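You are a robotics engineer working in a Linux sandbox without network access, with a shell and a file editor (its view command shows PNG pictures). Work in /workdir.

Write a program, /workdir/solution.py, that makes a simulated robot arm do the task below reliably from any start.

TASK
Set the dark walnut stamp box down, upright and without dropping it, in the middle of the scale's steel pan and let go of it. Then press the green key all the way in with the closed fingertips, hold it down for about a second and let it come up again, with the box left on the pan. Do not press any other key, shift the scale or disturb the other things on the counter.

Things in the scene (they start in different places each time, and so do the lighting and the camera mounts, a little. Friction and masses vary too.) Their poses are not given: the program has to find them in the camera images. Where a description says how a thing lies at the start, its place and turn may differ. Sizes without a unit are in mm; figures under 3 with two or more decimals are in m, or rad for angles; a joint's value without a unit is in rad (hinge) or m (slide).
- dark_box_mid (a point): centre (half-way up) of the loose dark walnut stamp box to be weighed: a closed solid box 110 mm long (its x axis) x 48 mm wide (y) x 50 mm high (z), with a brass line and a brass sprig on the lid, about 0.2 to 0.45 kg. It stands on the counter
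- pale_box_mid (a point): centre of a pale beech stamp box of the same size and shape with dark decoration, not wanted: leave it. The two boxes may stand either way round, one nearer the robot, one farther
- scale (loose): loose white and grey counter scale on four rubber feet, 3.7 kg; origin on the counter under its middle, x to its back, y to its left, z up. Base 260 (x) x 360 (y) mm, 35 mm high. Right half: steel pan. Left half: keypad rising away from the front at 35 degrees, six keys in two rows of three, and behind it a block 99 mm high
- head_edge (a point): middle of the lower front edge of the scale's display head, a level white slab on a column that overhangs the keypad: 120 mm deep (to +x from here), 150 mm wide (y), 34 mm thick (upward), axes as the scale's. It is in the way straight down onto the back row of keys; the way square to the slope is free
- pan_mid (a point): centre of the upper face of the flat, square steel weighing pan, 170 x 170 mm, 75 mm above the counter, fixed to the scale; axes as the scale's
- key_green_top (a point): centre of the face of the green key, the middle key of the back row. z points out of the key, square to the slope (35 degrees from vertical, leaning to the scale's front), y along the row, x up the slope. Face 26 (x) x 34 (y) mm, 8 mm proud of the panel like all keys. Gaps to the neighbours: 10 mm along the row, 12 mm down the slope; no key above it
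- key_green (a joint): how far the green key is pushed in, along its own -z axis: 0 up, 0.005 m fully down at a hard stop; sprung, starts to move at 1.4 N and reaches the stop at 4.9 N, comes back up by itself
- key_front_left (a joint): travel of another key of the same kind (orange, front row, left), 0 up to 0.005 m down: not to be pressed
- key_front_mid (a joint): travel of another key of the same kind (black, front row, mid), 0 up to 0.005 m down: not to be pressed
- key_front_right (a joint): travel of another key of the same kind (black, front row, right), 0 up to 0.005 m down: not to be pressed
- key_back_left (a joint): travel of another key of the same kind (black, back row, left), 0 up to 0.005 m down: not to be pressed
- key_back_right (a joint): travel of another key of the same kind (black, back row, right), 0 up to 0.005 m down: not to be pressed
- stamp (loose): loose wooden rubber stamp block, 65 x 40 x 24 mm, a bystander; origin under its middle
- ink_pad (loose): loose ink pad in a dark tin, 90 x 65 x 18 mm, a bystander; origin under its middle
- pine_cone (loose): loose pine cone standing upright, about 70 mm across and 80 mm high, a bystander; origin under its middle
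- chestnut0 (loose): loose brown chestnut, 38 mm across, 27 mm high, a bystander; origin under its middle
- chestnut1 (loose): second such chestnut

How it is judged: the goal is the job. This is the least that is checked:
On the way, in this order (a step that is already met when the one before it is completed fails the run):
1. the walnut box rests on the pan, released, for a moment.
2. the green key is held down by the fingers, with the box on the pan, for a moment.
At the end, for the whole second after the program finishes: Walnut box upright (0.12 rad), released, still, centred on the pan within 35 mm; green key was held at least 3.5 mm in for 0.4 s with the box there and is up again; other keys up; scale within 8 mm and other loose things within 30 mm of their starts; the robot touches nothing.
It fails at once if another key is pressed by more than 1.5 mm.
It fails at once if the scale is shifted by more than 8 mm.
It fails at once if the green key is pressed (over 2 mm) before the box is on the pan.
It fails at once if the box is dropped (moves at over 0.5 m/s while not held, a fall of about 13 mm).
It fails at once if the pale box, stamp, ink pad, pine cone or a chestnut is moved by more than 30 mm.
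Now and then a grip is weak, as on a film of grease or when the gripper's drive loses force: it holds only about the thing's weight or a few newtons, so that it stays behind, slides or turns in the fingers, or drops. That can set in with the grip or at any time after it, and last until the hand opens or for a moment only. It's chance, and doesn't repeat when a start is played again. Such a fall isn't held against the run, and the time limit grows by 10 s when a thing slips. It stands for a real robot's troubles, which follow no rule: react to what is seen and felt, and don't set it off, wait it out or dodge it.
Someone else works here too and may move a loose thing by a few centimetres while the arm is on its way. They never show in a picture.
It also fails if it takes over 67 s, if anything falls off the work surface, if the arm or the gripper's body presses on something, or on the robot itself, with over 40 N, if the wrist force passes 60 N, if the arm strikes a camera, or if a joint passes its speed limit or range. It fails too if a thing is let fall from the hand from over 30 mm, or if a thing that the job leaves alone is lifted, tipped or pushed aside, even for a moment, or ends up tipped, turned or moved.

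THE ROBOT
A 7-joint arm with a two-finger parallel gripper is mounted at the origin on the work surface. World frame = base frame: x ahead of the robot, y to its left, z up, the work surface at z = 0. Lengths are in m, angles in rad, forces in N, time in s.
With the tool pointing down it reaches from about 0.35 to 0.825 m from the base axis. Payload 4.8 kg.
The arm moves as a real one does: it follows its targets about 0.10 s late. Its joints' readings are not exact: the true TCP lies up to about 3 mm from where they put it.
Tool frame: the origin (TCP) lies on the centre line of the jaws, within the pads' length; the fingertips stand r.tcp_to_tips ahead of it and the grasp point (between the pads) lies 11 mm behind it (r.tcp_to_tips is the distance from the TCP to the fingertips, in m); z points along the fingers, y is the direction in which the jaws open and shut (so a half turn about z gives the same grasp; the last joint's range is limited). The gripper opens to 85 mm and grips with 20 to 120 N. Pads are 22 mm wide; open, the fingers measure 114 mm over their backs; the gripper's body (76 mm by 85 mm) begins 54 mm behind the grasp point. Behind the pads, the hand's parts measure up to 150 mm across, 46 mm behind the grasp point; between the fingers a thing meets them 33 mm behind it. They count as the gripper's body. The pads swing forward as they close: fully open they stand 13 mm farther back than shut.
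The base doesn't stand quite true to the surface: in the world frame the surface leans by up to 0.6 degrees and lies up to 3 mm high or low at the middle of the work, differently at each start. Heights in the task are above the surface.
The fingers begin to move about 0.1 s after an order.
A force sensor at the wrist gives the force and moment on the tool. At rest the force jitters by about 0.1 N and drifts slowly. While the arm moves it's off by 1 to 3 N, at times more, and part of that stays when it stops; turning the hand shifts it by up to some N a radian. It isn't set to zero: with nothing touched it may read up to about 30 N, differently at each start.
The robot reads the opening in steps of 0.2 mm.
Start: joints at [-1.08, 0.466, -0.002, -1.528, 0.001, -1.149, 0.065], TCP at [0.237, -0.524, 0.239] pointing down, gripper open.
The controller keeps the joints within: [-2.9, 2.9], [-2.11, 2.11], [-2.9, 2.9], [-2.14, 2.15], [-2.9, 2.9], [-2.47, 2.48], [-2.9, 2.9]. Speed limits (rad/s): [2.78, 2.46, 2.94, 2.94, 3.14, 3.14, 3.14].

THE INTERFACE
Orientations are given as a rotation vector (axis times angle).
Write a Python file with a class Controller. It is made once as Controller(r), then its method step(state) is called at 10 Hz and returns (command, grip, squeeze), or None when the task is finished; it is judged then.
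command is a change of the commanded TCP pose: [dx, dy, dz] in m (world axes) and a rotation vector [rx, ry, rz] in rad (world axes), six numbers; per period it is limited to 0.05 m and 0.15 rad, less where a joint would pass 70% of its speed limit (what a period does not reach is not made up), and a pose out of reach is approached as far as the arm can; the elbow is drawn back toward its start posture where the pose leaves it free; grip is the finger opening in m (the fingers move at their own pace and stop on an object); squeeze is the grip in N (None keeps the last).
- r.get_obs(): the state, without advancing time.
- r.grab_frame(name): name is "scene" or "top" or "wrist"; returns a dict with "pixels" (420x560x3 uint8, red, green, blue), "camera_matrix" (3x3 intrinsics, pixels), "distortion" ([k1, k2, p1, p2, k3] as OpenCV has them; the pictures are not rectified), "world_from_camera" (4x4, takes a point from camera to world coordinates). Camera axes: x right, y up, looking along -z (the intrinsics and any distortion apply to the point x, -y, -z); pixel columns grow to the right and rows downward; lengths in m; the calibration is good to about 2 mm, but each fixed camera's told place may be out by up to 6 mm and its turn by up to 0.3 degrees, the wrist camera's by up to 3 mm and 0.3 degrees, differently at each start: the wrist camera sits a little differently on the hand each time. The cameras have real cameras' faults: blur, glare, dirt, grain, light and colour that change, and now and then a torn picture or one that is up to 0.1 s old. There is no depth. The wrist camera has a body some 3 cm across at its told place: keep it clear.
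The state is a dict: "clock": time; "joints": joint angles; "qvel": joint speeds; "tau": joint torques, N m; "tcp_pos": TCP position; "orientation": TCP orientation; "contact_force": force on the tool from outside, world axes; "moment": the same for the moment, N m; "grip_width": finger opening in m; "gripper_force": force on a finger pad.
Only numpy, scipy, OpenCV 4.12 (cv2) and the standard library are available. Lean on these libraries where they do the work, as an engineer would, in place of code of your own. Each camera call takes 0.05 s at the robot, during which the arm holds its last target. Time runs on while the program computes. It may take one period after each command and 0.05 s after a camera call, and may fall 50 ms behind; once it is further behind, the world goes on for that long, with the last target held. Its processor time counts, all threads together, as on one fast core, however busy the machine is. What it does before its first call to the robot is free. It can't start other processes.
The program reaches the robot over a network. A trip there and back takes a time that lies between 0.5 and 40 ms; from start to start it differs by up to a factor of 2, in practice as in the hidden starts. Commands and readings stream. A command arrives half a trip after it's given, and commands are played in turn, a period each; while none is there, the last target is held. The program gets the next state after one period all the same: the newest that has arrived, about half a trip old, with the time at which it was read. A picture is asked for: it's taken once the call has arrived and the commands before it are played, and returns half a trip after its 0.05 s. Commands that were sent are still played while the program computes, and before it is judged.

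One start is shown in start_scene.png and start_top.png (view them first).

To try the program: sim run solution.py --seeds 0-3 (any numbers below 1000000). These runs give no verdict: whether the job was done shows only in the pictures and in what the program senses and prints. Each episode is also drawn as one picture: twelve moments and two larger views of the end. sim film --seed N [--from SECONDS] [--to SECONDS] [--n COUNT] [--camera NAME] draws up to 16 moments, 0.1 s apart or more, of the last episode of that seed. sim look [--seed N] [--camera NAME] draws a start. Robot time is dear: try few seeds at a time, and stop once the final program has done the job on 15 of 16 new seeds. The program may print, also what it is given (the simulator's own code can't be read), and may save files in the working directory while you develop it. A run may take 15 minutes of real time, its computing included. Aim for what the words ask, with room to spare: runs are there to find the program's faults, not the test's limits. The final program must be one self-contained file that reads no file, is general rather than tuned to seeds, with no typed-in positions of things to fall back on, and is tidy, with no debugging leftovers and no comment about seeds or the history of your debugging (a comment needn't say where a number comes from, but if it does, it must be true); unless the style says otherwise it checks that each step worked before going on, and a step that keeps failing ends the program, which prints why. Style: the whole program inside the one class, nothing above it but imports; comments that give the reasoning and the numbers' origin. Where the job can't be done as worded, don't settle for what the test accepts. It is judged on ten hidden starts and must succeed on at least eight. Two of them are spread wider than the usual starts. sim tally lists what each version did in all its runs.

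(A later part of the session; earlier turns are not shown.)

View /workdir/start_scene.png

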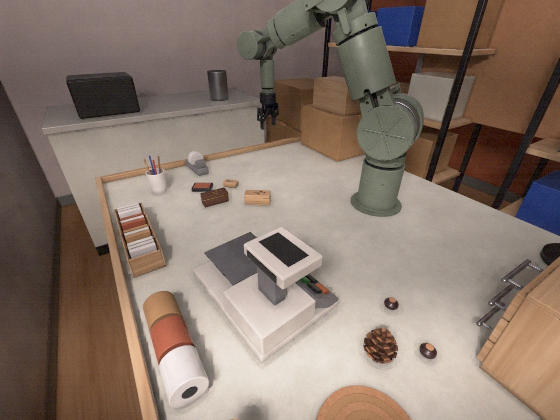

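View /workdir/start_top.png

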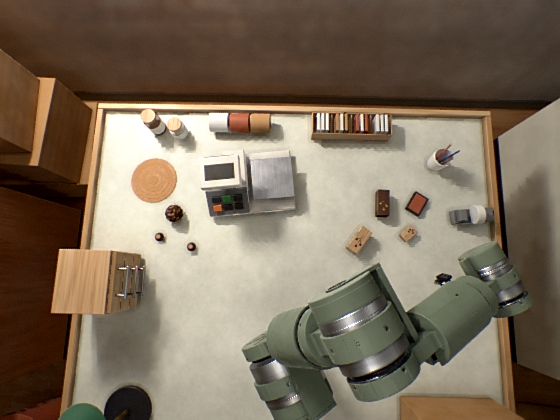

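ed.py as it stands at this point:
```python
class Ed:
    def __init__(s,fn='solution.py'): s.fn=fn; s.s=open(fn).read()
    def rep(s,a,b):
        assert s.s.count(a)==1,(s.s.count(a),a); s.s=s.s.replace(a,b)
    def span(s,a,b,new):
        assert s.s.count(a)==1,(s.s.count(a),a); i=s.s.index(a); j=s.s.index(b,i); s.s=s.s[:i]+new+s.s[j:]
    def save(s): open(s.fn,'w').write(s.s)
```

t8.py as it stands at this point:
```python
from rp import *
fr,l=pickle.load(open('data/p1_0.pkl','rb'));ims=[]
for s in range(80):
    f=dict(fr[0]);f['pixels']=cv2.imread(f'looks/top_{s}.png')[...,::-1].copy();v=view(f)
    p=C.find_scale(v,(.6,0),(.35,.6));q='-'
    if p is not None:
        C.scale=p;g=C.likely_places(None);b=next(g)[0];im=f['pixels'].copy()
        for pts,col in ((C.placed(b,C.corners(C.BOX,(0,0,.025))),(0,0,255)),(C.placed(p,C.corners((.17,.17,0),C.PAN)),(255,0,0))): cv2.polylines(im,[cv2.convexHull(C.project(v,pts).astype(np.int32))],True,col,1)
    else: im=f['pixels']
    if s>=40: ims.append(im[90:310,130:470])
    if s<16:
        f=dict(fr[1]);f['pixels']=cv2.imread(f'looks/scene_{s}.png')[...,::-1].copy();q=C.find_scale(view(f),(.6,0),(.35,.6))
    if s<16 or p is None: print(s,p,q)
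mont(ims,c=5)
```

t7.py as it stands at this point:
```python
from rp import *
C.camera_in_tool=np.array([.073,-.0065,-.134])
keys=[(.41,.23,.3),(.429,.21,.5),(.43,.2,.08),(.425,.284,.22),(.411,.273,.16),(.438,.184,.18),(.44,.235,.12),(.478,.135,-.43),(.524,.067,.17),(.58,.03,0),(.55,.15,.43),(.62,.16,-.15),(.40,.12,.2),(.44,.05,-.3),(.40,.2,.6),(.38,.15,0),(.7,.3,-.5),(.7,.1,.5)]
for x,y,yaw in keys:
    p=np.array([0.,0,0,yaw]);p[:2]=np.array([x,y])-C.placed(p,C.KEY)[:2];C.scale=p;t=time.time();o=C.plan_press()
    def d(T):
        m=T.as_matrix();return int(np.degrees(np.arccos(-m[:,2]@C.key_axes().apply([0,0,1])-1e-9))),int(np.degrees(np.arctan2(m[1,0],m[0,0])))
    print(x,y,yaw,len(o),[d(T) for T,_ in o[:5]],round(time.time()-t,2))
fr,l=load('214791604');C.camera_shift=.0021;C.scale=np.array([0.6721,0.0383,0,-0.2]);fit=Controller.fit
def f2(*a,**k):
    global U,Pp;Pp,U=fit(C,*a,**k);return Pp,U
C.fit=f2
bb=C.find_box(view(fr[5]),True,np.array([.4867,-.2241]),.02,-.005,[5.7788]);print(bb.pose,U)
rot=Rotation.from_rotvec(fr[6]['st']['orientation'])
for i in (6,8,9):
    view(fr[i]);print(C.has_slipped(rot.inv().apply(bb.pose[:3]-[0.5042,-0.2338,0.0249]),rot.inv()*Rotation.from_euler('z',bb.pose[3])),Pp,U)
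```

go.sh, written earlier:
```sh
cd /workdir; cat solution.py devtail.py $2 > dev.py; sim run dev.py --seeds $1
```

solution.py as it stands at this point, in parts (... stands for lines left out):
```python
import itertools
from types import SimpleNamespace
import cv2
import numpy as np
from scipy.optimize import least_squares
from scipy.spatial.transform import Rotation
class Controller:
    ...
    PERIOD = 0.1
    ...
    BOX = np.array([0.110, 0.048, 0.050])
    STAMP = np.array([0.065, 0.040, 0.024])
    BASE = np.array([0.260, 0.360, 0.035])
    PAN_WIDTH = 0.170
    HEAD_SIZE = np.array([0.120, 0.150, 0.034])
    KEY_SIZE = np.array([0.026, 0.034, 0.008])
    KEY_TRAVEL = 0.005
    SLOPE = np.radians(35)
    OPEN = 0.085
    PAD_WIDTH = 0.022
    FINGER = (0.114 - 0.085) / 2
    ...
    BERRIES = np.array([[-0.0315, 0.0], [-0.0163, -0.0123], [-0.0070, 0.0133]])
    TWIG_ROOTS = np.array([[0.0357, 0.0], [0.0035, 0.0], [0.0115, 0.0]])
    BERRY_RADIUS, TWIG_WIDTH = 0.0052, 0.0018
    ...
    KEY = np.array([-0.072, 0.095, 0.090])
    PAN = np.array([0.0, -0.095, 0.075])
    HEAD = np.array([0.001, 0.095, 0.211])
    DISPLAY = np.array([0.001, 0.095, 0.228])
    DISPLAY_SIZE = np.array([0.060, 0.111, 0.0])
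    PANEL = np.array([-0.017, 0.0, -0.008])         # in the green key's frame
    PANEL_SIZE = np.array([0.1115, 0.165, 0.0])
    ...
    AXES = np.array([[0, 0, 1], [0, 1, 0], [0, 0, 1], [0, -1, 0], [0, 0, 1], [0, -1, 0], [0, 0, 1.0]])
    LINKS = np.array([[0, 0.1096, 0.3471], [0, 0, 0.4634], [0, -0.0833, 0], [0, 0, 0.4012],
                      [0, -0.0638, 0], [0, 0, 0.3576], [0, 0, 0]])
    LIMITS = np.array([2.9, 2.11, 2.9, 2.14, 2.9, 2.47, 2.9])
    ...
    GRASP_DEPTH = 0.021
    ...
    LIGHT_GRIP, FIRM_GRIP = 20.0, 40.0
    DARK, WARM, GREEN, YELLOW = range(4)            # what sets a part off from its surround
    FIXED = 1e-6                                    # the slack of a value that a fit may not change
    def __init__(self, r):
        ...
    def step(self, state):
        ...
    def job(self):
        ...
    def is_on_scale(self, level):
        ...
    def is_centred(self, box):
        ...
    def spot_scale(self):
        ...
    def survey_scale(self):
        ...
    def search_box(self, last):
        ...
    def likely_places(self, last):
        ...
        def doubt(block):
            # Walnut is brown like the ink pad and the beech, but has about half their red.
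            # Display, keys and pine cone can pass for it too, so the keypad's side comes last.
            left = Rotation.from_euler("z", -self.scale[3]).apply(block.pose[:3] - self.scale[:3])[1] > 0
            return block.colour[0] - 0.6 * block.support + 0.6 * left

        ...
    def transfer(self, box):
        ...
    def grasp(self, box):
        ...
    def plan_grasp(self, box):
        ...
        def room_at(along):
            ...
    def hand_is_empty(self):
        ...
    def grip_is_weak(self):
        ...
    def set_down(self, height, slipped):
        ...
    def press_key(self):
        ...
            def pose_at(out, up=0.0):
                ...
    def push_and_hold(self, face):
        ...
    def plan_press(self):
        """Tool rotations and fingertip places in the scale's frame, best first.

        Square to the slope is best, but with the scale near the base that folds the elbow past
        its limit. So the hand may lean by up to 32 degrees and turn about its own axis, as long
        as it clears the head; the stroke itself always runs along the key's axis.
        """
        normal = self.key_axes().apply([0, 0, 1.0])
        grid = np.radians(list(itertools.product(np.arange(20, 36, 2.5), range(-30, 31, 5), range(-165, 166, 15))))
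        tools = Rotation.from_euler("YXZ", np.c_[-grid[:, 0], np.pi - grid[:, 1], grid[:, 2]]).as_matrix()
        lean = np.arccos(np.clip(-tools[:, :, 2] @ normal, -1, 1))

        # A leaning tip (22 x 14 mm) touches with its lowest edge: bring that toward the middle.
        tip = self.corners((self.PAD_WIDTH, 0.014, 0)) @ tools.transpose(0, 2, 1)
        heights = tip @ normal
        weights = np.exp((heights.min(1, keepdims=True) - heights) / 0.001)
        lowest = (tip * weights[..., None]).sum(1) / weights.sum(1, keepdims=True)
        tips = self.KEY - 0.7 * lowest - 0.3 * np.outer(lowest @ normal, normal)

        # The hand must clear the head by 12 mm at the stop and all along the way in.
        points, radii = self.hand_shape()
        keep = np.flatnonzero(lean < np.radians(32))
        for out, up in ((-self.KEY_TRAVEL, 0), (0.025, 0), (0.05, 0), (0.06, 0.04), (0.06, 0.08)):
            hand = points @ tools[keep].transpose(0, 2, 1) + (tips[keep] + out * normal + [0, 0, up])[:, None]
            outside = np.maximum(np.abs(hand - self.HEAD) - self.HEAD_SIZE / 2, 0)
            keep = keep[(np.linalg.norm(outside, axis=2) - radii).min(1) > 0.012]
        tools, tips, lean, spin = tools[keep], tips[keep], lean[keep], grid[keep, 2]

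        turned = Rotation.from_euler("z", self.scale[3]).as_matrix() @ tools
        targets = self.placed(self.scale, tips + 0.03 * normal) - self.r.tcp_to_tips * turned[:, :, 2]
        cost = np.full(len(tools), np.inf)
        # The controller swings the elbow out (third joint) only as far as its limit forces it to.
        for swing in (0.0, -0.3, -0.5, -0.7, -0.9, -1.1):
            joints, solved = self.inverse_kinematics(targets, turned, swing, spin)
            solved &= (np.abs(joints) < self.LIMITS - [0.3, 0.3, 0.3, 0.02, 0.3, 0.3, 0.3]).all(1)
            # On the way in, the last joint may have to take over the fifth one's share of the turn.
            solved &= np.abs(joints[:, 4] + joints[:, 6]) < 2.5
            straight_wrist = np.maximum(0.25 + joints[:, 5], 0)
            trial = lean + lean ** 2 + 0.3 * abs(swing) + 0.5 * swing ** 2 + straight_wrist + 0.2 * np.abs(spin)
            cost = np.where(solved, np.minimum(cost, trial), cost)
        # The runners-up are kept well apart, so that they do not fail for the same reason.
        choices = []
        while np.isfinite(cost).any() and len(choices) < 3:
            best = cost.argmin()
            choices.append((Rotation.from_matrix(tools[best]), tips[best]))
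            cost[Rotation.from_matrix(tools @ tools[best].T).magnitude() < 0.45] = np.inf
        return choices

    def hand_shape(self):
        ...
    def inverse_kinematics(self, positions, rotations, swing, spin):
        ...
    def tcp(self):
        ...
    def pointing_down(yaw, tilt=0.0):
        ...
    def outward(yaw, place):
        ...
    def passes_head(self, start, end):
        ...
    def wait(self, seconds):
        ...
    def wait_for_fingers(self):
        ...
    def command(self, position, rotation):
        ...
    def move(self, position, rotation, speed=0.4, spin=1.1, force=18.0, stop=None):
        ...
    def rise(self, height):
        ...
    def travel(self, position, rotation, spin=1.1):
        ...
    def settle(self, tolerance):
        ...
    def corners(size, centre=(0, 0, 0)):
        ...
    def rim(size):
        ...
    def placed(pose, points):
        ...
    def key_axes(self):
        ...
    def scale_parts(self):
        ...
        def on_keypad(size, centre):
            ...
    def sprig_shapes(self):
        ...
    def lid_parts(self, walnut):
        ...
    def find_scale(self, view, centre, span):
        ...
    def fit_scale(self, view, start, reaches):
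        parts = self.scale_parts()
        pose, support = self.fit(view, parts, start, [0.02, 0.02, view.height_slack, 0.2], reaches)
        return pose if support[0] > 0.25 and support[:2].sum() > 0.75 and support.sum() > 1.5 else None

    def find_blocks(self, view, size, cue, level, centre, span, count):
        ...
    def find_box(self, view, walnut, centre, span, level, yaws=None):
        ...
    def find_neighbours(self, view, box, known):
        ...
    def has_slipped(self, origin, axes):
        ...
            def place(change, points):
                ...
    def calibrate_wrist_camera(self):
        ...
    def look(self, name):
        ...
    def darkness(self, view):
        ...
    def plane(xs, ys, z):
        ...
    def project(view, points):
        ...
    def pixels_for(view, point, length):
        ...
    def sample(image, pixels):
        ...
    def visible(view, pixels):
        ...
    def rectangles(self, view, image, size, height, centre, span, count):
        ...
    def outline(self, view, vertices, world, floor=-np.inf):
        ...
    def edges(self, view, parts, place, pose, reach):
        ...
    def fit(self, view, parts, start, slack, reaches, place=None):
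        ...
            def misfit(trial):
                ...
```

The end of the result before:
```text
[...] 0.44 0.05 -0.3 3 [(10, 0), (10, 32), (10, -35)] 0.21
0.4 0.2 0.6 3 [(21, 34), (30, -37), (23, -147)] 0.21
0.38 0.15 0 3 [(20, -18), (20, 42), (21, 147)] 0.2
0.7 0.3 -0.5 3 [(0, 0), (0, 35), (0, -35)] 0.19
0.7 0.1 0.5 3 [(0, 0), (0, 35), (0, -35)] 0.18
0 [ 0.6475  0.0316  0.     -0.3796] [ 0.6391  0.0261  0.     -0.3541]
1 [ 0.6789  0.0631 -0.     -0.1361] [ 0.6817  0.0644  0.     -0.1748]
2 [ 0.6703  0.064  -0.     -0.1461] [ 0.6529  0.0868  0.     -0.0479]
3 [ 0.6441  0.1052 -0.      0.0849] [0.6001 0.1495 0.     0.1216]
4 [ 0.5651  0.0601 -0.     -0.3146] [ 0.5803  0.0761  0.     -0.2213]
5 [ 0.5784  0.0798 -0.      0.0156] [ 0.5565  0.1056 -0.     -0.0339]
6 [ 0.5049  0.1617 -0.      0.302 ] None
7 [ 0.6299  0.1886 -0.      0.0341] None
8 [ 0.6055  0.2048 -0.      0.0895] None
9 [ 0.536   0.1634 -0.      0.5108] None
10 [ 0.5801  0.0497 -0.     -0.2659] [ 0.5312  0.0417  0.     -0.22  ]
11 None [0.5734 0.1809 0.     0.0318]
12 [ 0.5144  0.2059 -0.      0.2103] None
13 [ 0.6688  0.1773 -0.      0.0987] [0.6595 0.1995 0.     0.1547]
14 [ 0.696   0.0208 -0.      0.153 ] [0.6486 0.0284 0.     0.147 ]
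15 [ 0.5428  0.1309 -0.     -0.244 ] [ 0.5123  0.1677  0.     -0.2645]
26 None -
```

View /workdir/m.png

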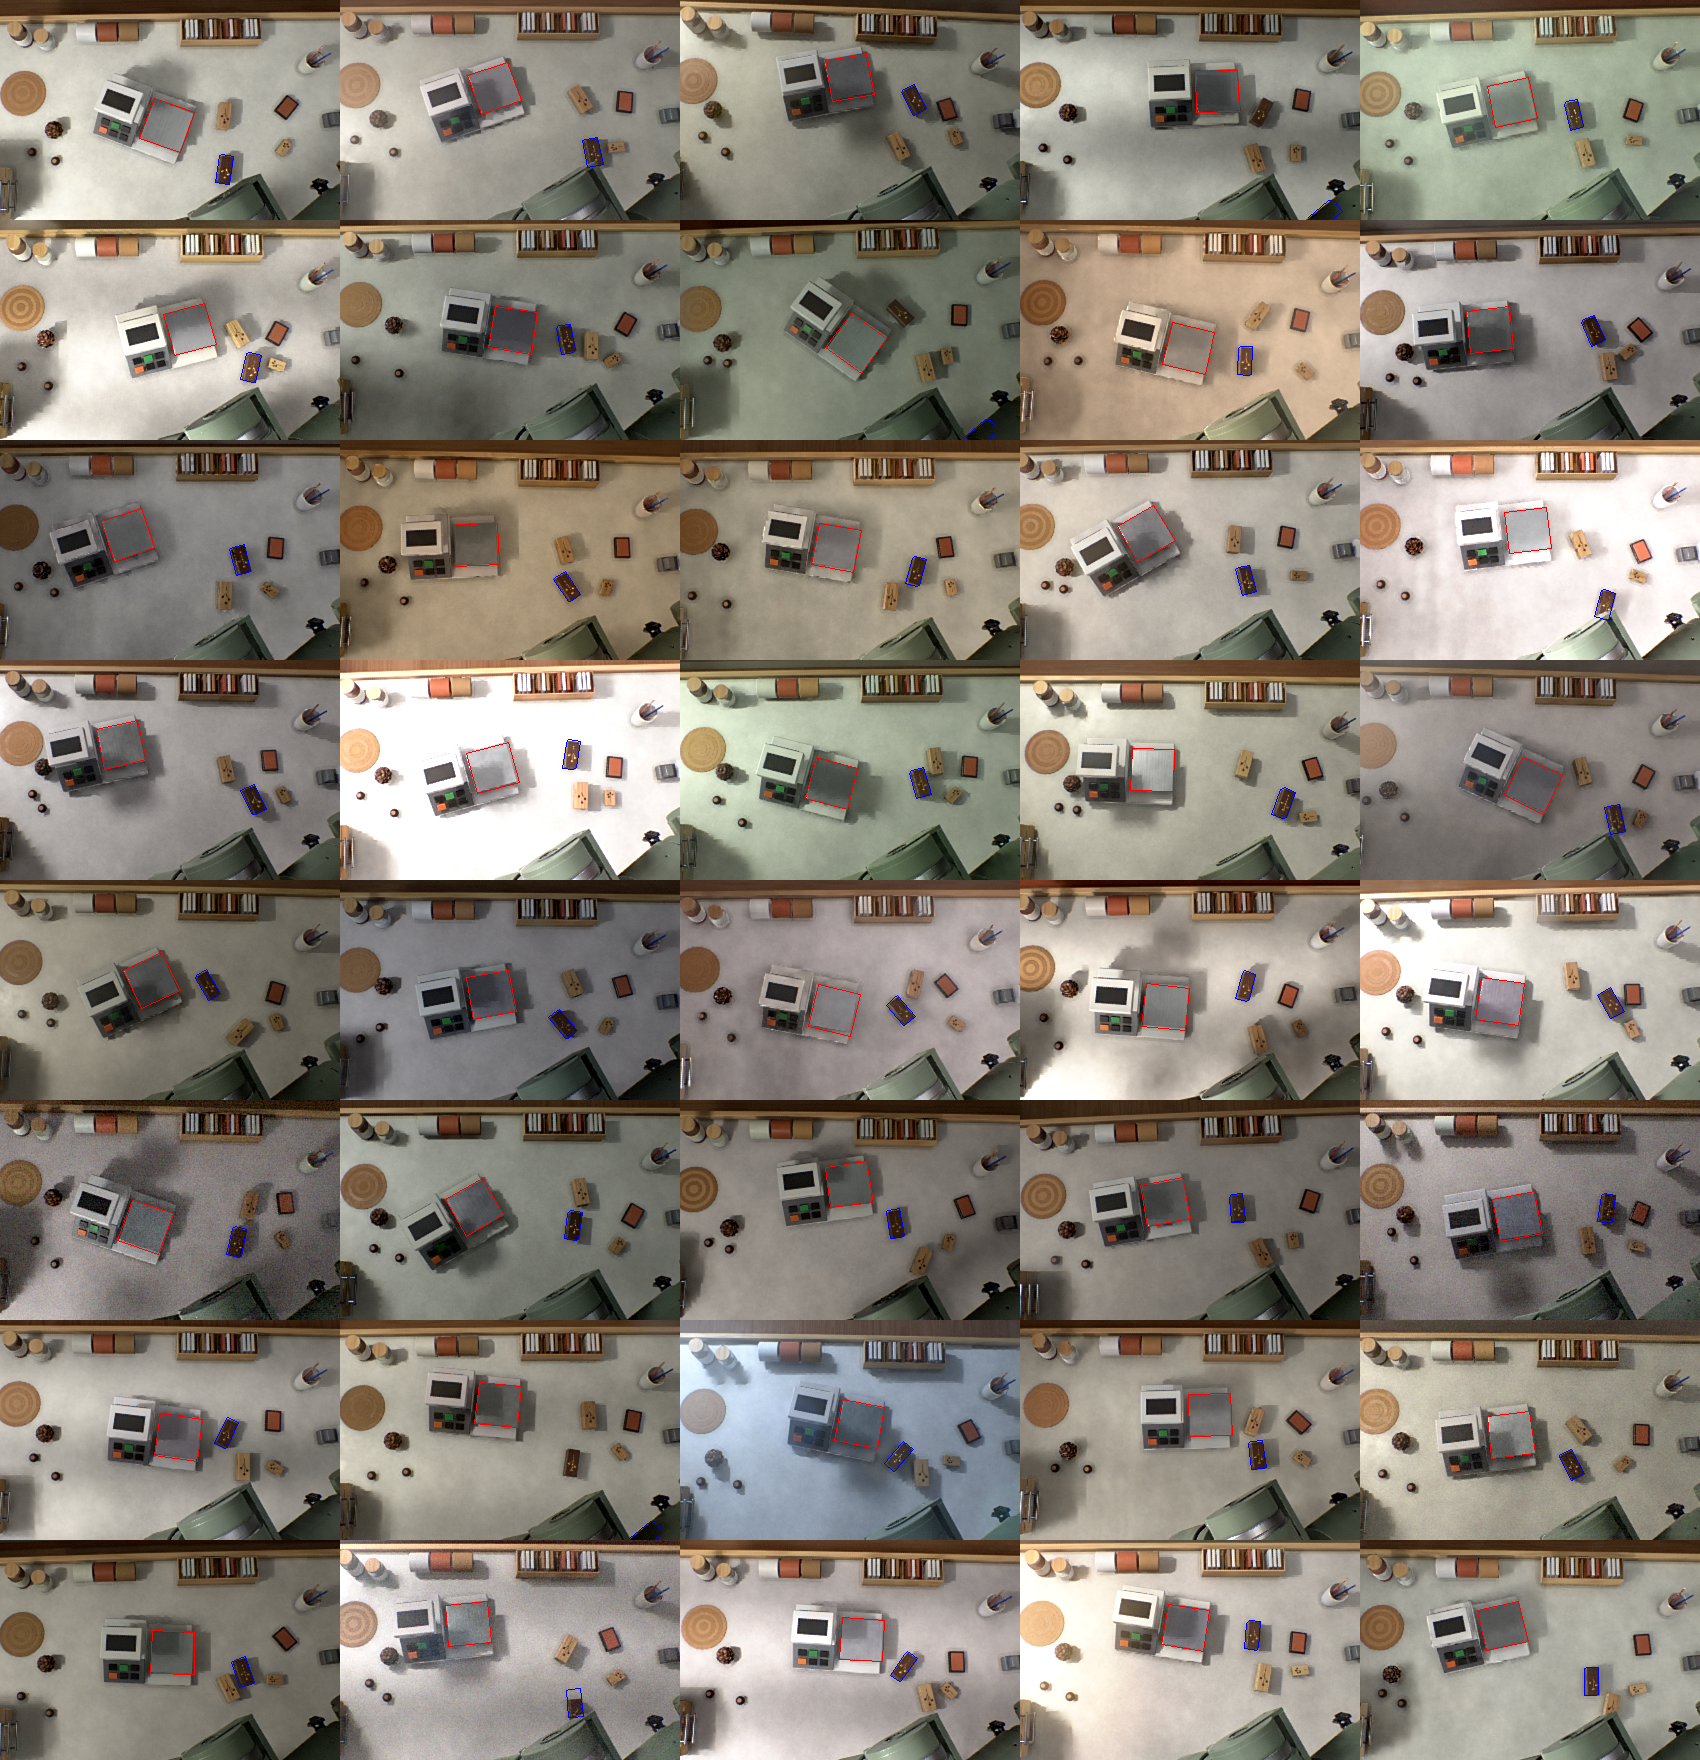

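```bash
cd /workdir; python3 - <<'E'
from ed import Ed
e=Ed()
e.rep("            # Walnut is brown like the ink pad and the beech, but has about half their red.\n","            # Walnut shows about 0.4 of the counter's red: beech and ink more, the arm's gaps less.\n")
e.rep("return block.colour[0] - 0.6 * block.support + 0.6 * left","return 1.5 * abs(block.colour[0] - 0.4) - 0.6 * block.support + 0.6 * left")
e.rep("(0.0, -0.3, -0.5, -0.7, -0.9, -1.1)","(0.0, -0.3, -0.5, -0.7, -0.9)")
e.rep("support[0] > 0.25 and support[:2].sum() > 0.75 and support.sum() > 1.5","support[0] > 0.2 and support[:2].sum() > 0.6 and support.sum() > 1.5")
e.save()
E
python3 t8.py | tail -7;  OMP_NUM_THREADS=1 python3 t7.py | head -18; sh go.sh 30,26,41,46,72,75 | tee o.txt | grep -v -e "held False" -e " pale"
```

```text
9 [ 0.536   0.1634 -0.      0.5108] None
10 [ 0.5801  0.0497 -0.     -0.2659] [ 0.5312  0.0417  0.     -0.22  ]
11 None [0.5734 0.1809 0.     0.0318]
12 [ 0.5144  0.2059 -0.      0.2103] None
13 [ 0.6688  0.1773 -0.      0.0987] [0.6595 0.1995 0.     0.1547]
14 [ 0.696   0.0208 -0.      0.153 ] [0.6486 0.0284 0.     0.147 ]
15 [ 0.5428  0.1309 -0.     -0.244 ] [ 0.5123  0.1677  0.     -0.2645]
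0.41 0.23 0.3 3 [(25, -36), (12, 145), (30, 26)] 0.18
0.429 0.21 0.5 3 [(12, 34), (25, -40), (20, 0)] 0.18
0.43 0.2 0.08 3 [(15, -36), (20, 30), (23, 147)] 0.17
0.425 0.284 0.22 3 [(5, 17), (5, -33), (0, 50)] 0.17
0.411 0.273 0.16 3 [(0, 0), (5, 33), (2, -34)] 0.17
0.438 0.184 0.18 3 [(17, 147), (25, -36), (25, 40)] 0.18
0.44 0.235 0.12 3 [(0, 0), (12, 34), (0, -35)] 0.17
0.478 0.135 -0.43 3 [(20, -18), (15, 31), (0, -50)] 0.17
0.524 0.067 0.17 3 [(5, 17), (5, -17), (2, 49)] 0.18
0.58 0.03 0 3 [(5, 0), (10, 35), (5, -34)] 0.17
0.55 0.15 0.43 3 [(0, 0), (5, 35), (5, -33)] 0.18
0.62 0.16 -0.15 3 [(5, 0), (10, 32), (10, -35)] 0.18
0.4 0.12 0.2 0 [] 0.18
0.44 0.05 -0.3 3 [(20, -36), (20, 42), (21, 147)] 0.19
0.4 0.2 0.6 3 [(21, 34), (30, -37), (23, -147)] 0.18
0.38 0.15 0 3 [(30, -37), (30, 26), (21, 147)] 0.2
0.7 0.3 -0.5 3 [(0, 0), (0, 35), (0, -35)] 0.18
0.7 0.1 0.5 3 [(0, 0), (0, 35), (0, -35)] 0.18
seed 30: ran (42.62 s, 1.04 s of it while the program computed)
  peaks (forces smoothed over 0.04 s; joint_speed as a share of its limit): {'wrist_N': 16.15, 'joint_speed': 0.74}
  printed:
    /workdir/data/r_215275312.pkl
    0.0 scale [ 0.5004  0.1929 -0.      0.1339] [0.75 0.75 1.   1.  ]
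    6.4 settle 0.02 True 2.6
    6.4 scale [ 0.5062  0.1983 -0.0078  0.1184] [0.92 0.96 0.71 1.  ]
    9.7 walnut [ 0.464  -0.2393 -0.004   5.9036] [1.   1.   0.8  1.   0.32 0.14 0.29]
    12.9 settle 0.003 True 1.6
    12.9 walnut [ 0.4623 -0.2392 -0.0042  5.9046] [1.   1.   1.   1.   0.73 0.28 0.9 ]
    16.3 grasp True [ 0.4623 -0.2392  0.0248] open 0.0680 room 0.2366 shift 0.0001
    24.9 release: dz -0.0014 dF 6.3
    28.8 scale [ 0.5067  0.1984 -0.0084  0.1191] [1.   0.92 0.7  0.81]
    28.8 walnut [0.5226 0.1022 0.0586 0.1189] [1.   1.   1.   1.   0.   0.12 0.25]
    28.8 press plan 3 [[0.82, 0.0, 0.57], [0.57, -0.0, -0.82]] 0.18
    31.2 settle 0.02 True 1.4
    34.3 settle 0.003 True 1.4
    34.3 scale [ 0.5082  0.1985 -0.0069  0.1317] [0.97 1.   0.66 0.  ]
    39.7 pushed True [[0.0006, 0.0007, -0.0033], [-2.089, -3.1684, 15.7387]] [ 1.48  0.79 -0.65 -2.13  0.58  0.06  0.36]
    Done: the box is on the pan and the green key was pressed and let up.
seed 26: ran (42.33 s, 1.03 s of it while the program computed)
  peaks (forces smoothed over 0.04 s; joint_speed as a share of its limit): {'wrist_N': 23.94, 'joint_speed': 0.73}
  printed:
    /workdir/data/r_215275418.pkl
    0.0 scale [ 0.4973  0.1367 -0.      0.1515] [0.75 0.75 0.53 1.  ]
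    5.7 settle 0.02 True 2.2
    5.7 scale [ 0.5009  0.1366 -0.005   0.1358] [1.   0.96 0.66 0.81]
    9.2 walnut [ 0.4248 -0.3587 -0.0026  5.6578] [1.   0.9  0.9  0.9  0.07 0.   0.07]
    11.7 walnut [ 0.424  -0.3584 -0.0021  5.6565] [1.   1.   1.   0.9  0.44 0.17 0.1 ]
    15.1 grasp True [ 0.424  -0.3584  0.0269] open 0.0680 room 0.3617 shift 0.0010
    24.3 release: dz -0.0016 dF 9.4
    28.1 scale [ 0.5014  0.1367 -0.0053  0.1364] [0.88 0.92 0.66 1.  ]
    28.1 walnut [0.5178 0.04   0.059  0.1409] [0.92 1.   0.9  1.   0.   0.12 0.12]
    28.1 press plan 3 [[0.66, -0.48, 0.57], [0.52, -0.26, -0.81]] 0.18
    32.1 scale [ 0.5032  0.1388 -0.0064  0.1527] [0.94 0.   0.73 0.84]
    35.4 settle 0.0015 True 1.6
    39.3 pushed True [[-0.0, -0.0, -0.0057], [-0.7254, -0.3031, 11.554]] [ 1.62  0.97 -0.81 -2.12  0.25 -0.14  1.32]
    Done: the box is on the pan and the green key was pressed and let up.
seed 41: ran (38.9 s, 1.11 s of it while the program computed)
  peaks (forces smoothed over 0.04 s; joint_speed as a share of its limit): {'wrist_N': 13.67, 'joint_speed': 0.47}; upsets: ['dark_box was moved 15 mm at 0.9 s']
  printed:
    /workdir/data/r_215275292.pkl
    0.0 scale [ 0.6078  0.1068 -0.      0.3512] [0.75 0.75 0.5  1.  ]
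    3.7 scale [0.6167 0.1044 0.0011 0.3401] [0.85 1.   0.62 0.81]
    6.9 walnut [ 0.3961 -0.3989  0.0052  0.1611] [1.   1.   1.   0.9  0.09 0.07 0.07]
    9.0 walnut [ 0.395  -0.3984  0.0051  0.1614] [1.   1.   1.   1.   0.34 0.22 0.42]
    12.4 grasp True [ 0.395  -0.3984  0.0341] open 0.0663 room 0.0166 shift 0.0001
    22.8 release: dz -0.0036 dF 12.1
    26.5 scale [0.6172 0.1047 0.0003 0.342 ] [0.81 0.96 0.49 0.86]
    26.5 walnut [0.6551 0.0107 0.0664 0.3412] [1.   1.   1.   1.   0.07 0.12 0.12]
    26.5 press plan 3 [[0.82, 0.0, 0.57], [0.57, 0.09, -0.82]] 0.18
    29.9 scale [ 0.6167  0.1023 -0.0002  0.3401] [0.88 1.   0.77 0.  ]
    35.9 pushed True [[0.0, 0.0, -0.006], [0.9349, -0.366, 12.5331]] [ 0.45  0.56 -0.42 -2.1   1.81 -0.42 -1.91]
    Done: the box is on the pan and the green key was pressed and let up.
seed 46: ran (37.72 s, 1.07 s of it while the program computed)
  peaks (forces smoothed over 0.04 s; joint_speed as a share of its limit): {'wrist_N': 13.35, 'joint_speed': 0.73}
  printed:
    /workdir/data/r_215275285.pkl
    0.0 scale [ 0.5659  0.0373 -0.     -0.1546] [0.75 0.75 0.84 1.  ]
    3.7 scale [ 0.5725  0.0421 -0.0048 -0.1655] [0.73 0.96 0.62 1.  ]
    6.3 walnut [ 0.5184 -0.28   -0.0024  0.1679] [1.   1.   0.9  1.   0.2  0.   0.21]
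    8.3 walnut [ 0.516  -0.2806 -0.0025  0.167 ] [1.   1.   1.   1.   0.31 0.17 0.45]
    11.6 grasp True [ 0.516  -0.2806  0.0265] open 0.0680 room 0.0376 shift 0.0001
    19.9 release: dz -0.0031 dF 15.2
    23.7 scale [ 0.5725  0.0418 -0.0052 -0.1659] [0.77 0.67 0.89 1.  ]
    23.7 walnut [ 0.5607 -0.046   0.0825  6.1218] [1.   0.8  0.5  0.7  0.03 0.   0.38]
    23.7 press plan 3 [[0.82, -0.0, 0.57], [0.56, 0.17, -0.81]] 0.19
    26.2 settle 0.02 True 1.4
    28.9 scale [ 0.572   0.0394 -0.0032 -0.164 ] [0.59 1.   0.84 0.  ]
    34.8 pushed True [[-0.0003, 0.0005, -0.004], [0.461, -4.3733, 12.8726]] [ 0.94  0.81 -0.87 -2.06  2.02 -0.44 -1.36]
    Done: the box is on the pan and the green key was pressed and let up.
seed 72: ran (36.28 s, 0.98 s of it while the program computed)
  peaks (forces smoothed over 0.04 s; joint_speed as a share of its limit): {'wrist_N': 18.19, 'joint_speed': 0.55}; upsets: ['dark_box was moved 23 mm at 5.1 s']
  printed:
    /workdir/data/r_215305546.pkl
    0.0 scale [ 0.6374  0.0273 -0.     -0.1771] [0.75 0.75 0.66 1.  ]
    3.8 scale [ 0.636   0.0284 -0.0015 -0.1909] [1.   1.   0.63 1.  ]
    6.0 walnut [ 0.5196 -0.2169 -0.0051  5.5991] [0.79 1.   0.9  0.9  0.5  0.29 0.42]
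    8.0 walnut [ 0.5165 -0.215  -0.0029  5.6007] [0.98 1.   1.   0.9  0.44 0.28 0.45]
    11.4 grasp True [ 0.5165 -0.215   0.0261] open 0.0680 room 0.0466 shift -0.0005
    19.2 release: dz -0.0016 dF 16.4
    23.0 scale [ 0.6365  0.0285 -0.0018 -0.1883] [1.   1.   0.83 1.  ]
    23.0 walnut [ 0.6218 -0.059   0.0881  6.0982] [0.85 0.8  0.8  0.7  0.33 0.25 0.5 ]
    23.0 press plan 3 [[0.68, -0.49, 0.54], [0.53, -0.17, -0.83]] 0.2
    27.3 scale [ 0.6359  0.0279 -0.002  -0.1775] [0.97 0.38 0.45 1.  ]
    33.3 pushed True [[0.0004, 0.0003, -0.0059], [-5.23, -7.0497, 14.7525]] [ 1.06  0.91 -0.67 -1.91 -0.14 -0.18  1.56]
    Done: the box is on the pan and the green key was pressed and let up.
seed 75: ran (47.19 s, 1.23 s of it while the program computed)
  peaks (forces smoothed over 0.04 s; joint_speed as a share of its limit): {'wrist_N': 13.45, 'joint_speed': 0.47}; upsets: ['dark_box was moved 33 mm at 5.5 s']
  printed:
    /workdir/data/r_215306447.pkl
    0.0 scale [ 0.5717  0.0478 -0.     -0.0603] [0.75 0.75 0.81 1.  ]
    3.7 scale [ 0.5758  0.0491 -0.0048 -0.0756] [0.62 0.96 0.53 0.87]
    6.6 walnut [ 0.5183 -0.3569 -0.0068  0.2647] [1.   0.8  0.8  0.8  0.52 0.21 0.29]
    8.8 walnut [ 0.5166 -0.3566 -0.0073  0.2663] [1.   1.   1.   1.   0.82 0.5  0.78]
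    12.1 grasp True [ 0.5166 -0.3566  0.0217] open 0.0680 room 0.0466 shift 0.0018
    12.8 held True [-0.0002  0.0009  0.0106 -0.0073  0.0018] [1.   1.   1.   1.   0.85 0.32 0.91] 0.0476 21.5
    The grip on the box did not hold.
    17.0 release: dz -0.0063 dF 3.2
    18.6 walnut [ 0.5166 -0.3573 -0.0073  0.2662] [1.   1.   1.   1.   0.82 0.39 0.75]
    21.9 grasp True [ 0.5166 -0.3573  0.0217] open 0.0680 room 0.0474 shift 0.0018
    30.4 release: dz -0.0012 dF 15.9
    34.2 scale [ 0.5759  0.0489 -0.0052 -0.076 ] [0.65 1.   0.55 0.98]
    34.2 walnut [ 0.5743 -0.0503  0.0586  6.2124] [1.   1.   1.   1.   0.07 0.12 0.  ]
    34.2 press plan 3 [[0.71, 0.49, 0.51], [0.49, 0.17, -0.85]] 0.19
    38.1 scale [ 0.578   0.048  -0.007  -0.0707] [0.36 0.98 0.86 1.  ]
    44.3 pushed True [[-0.0014, -0.0006, -0.003], [-3.7118, -1.9618, 12.332]] [ 0.51  0.52 -0.35 -2.1   1.63 -0.18 -1.83]
    Done: the box is on the pan and the green key was pressed and let up.
seed 26 drawn, picture: /workdir/pics/film_28_26.png
seed 30 drawn, picture: /workdir/pics/film_28_30.png
seed 41 drawn, picture: /workdir/pics/film_28_41.png
seed 46 drawn, picture: /workdir/pics/film_28_46.png
seed 72 drawn, picture: /workdir/pics/film_28_72.png
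seed 75 drawn, picture: /workdir/pics/film_28_75.png
6 run
```

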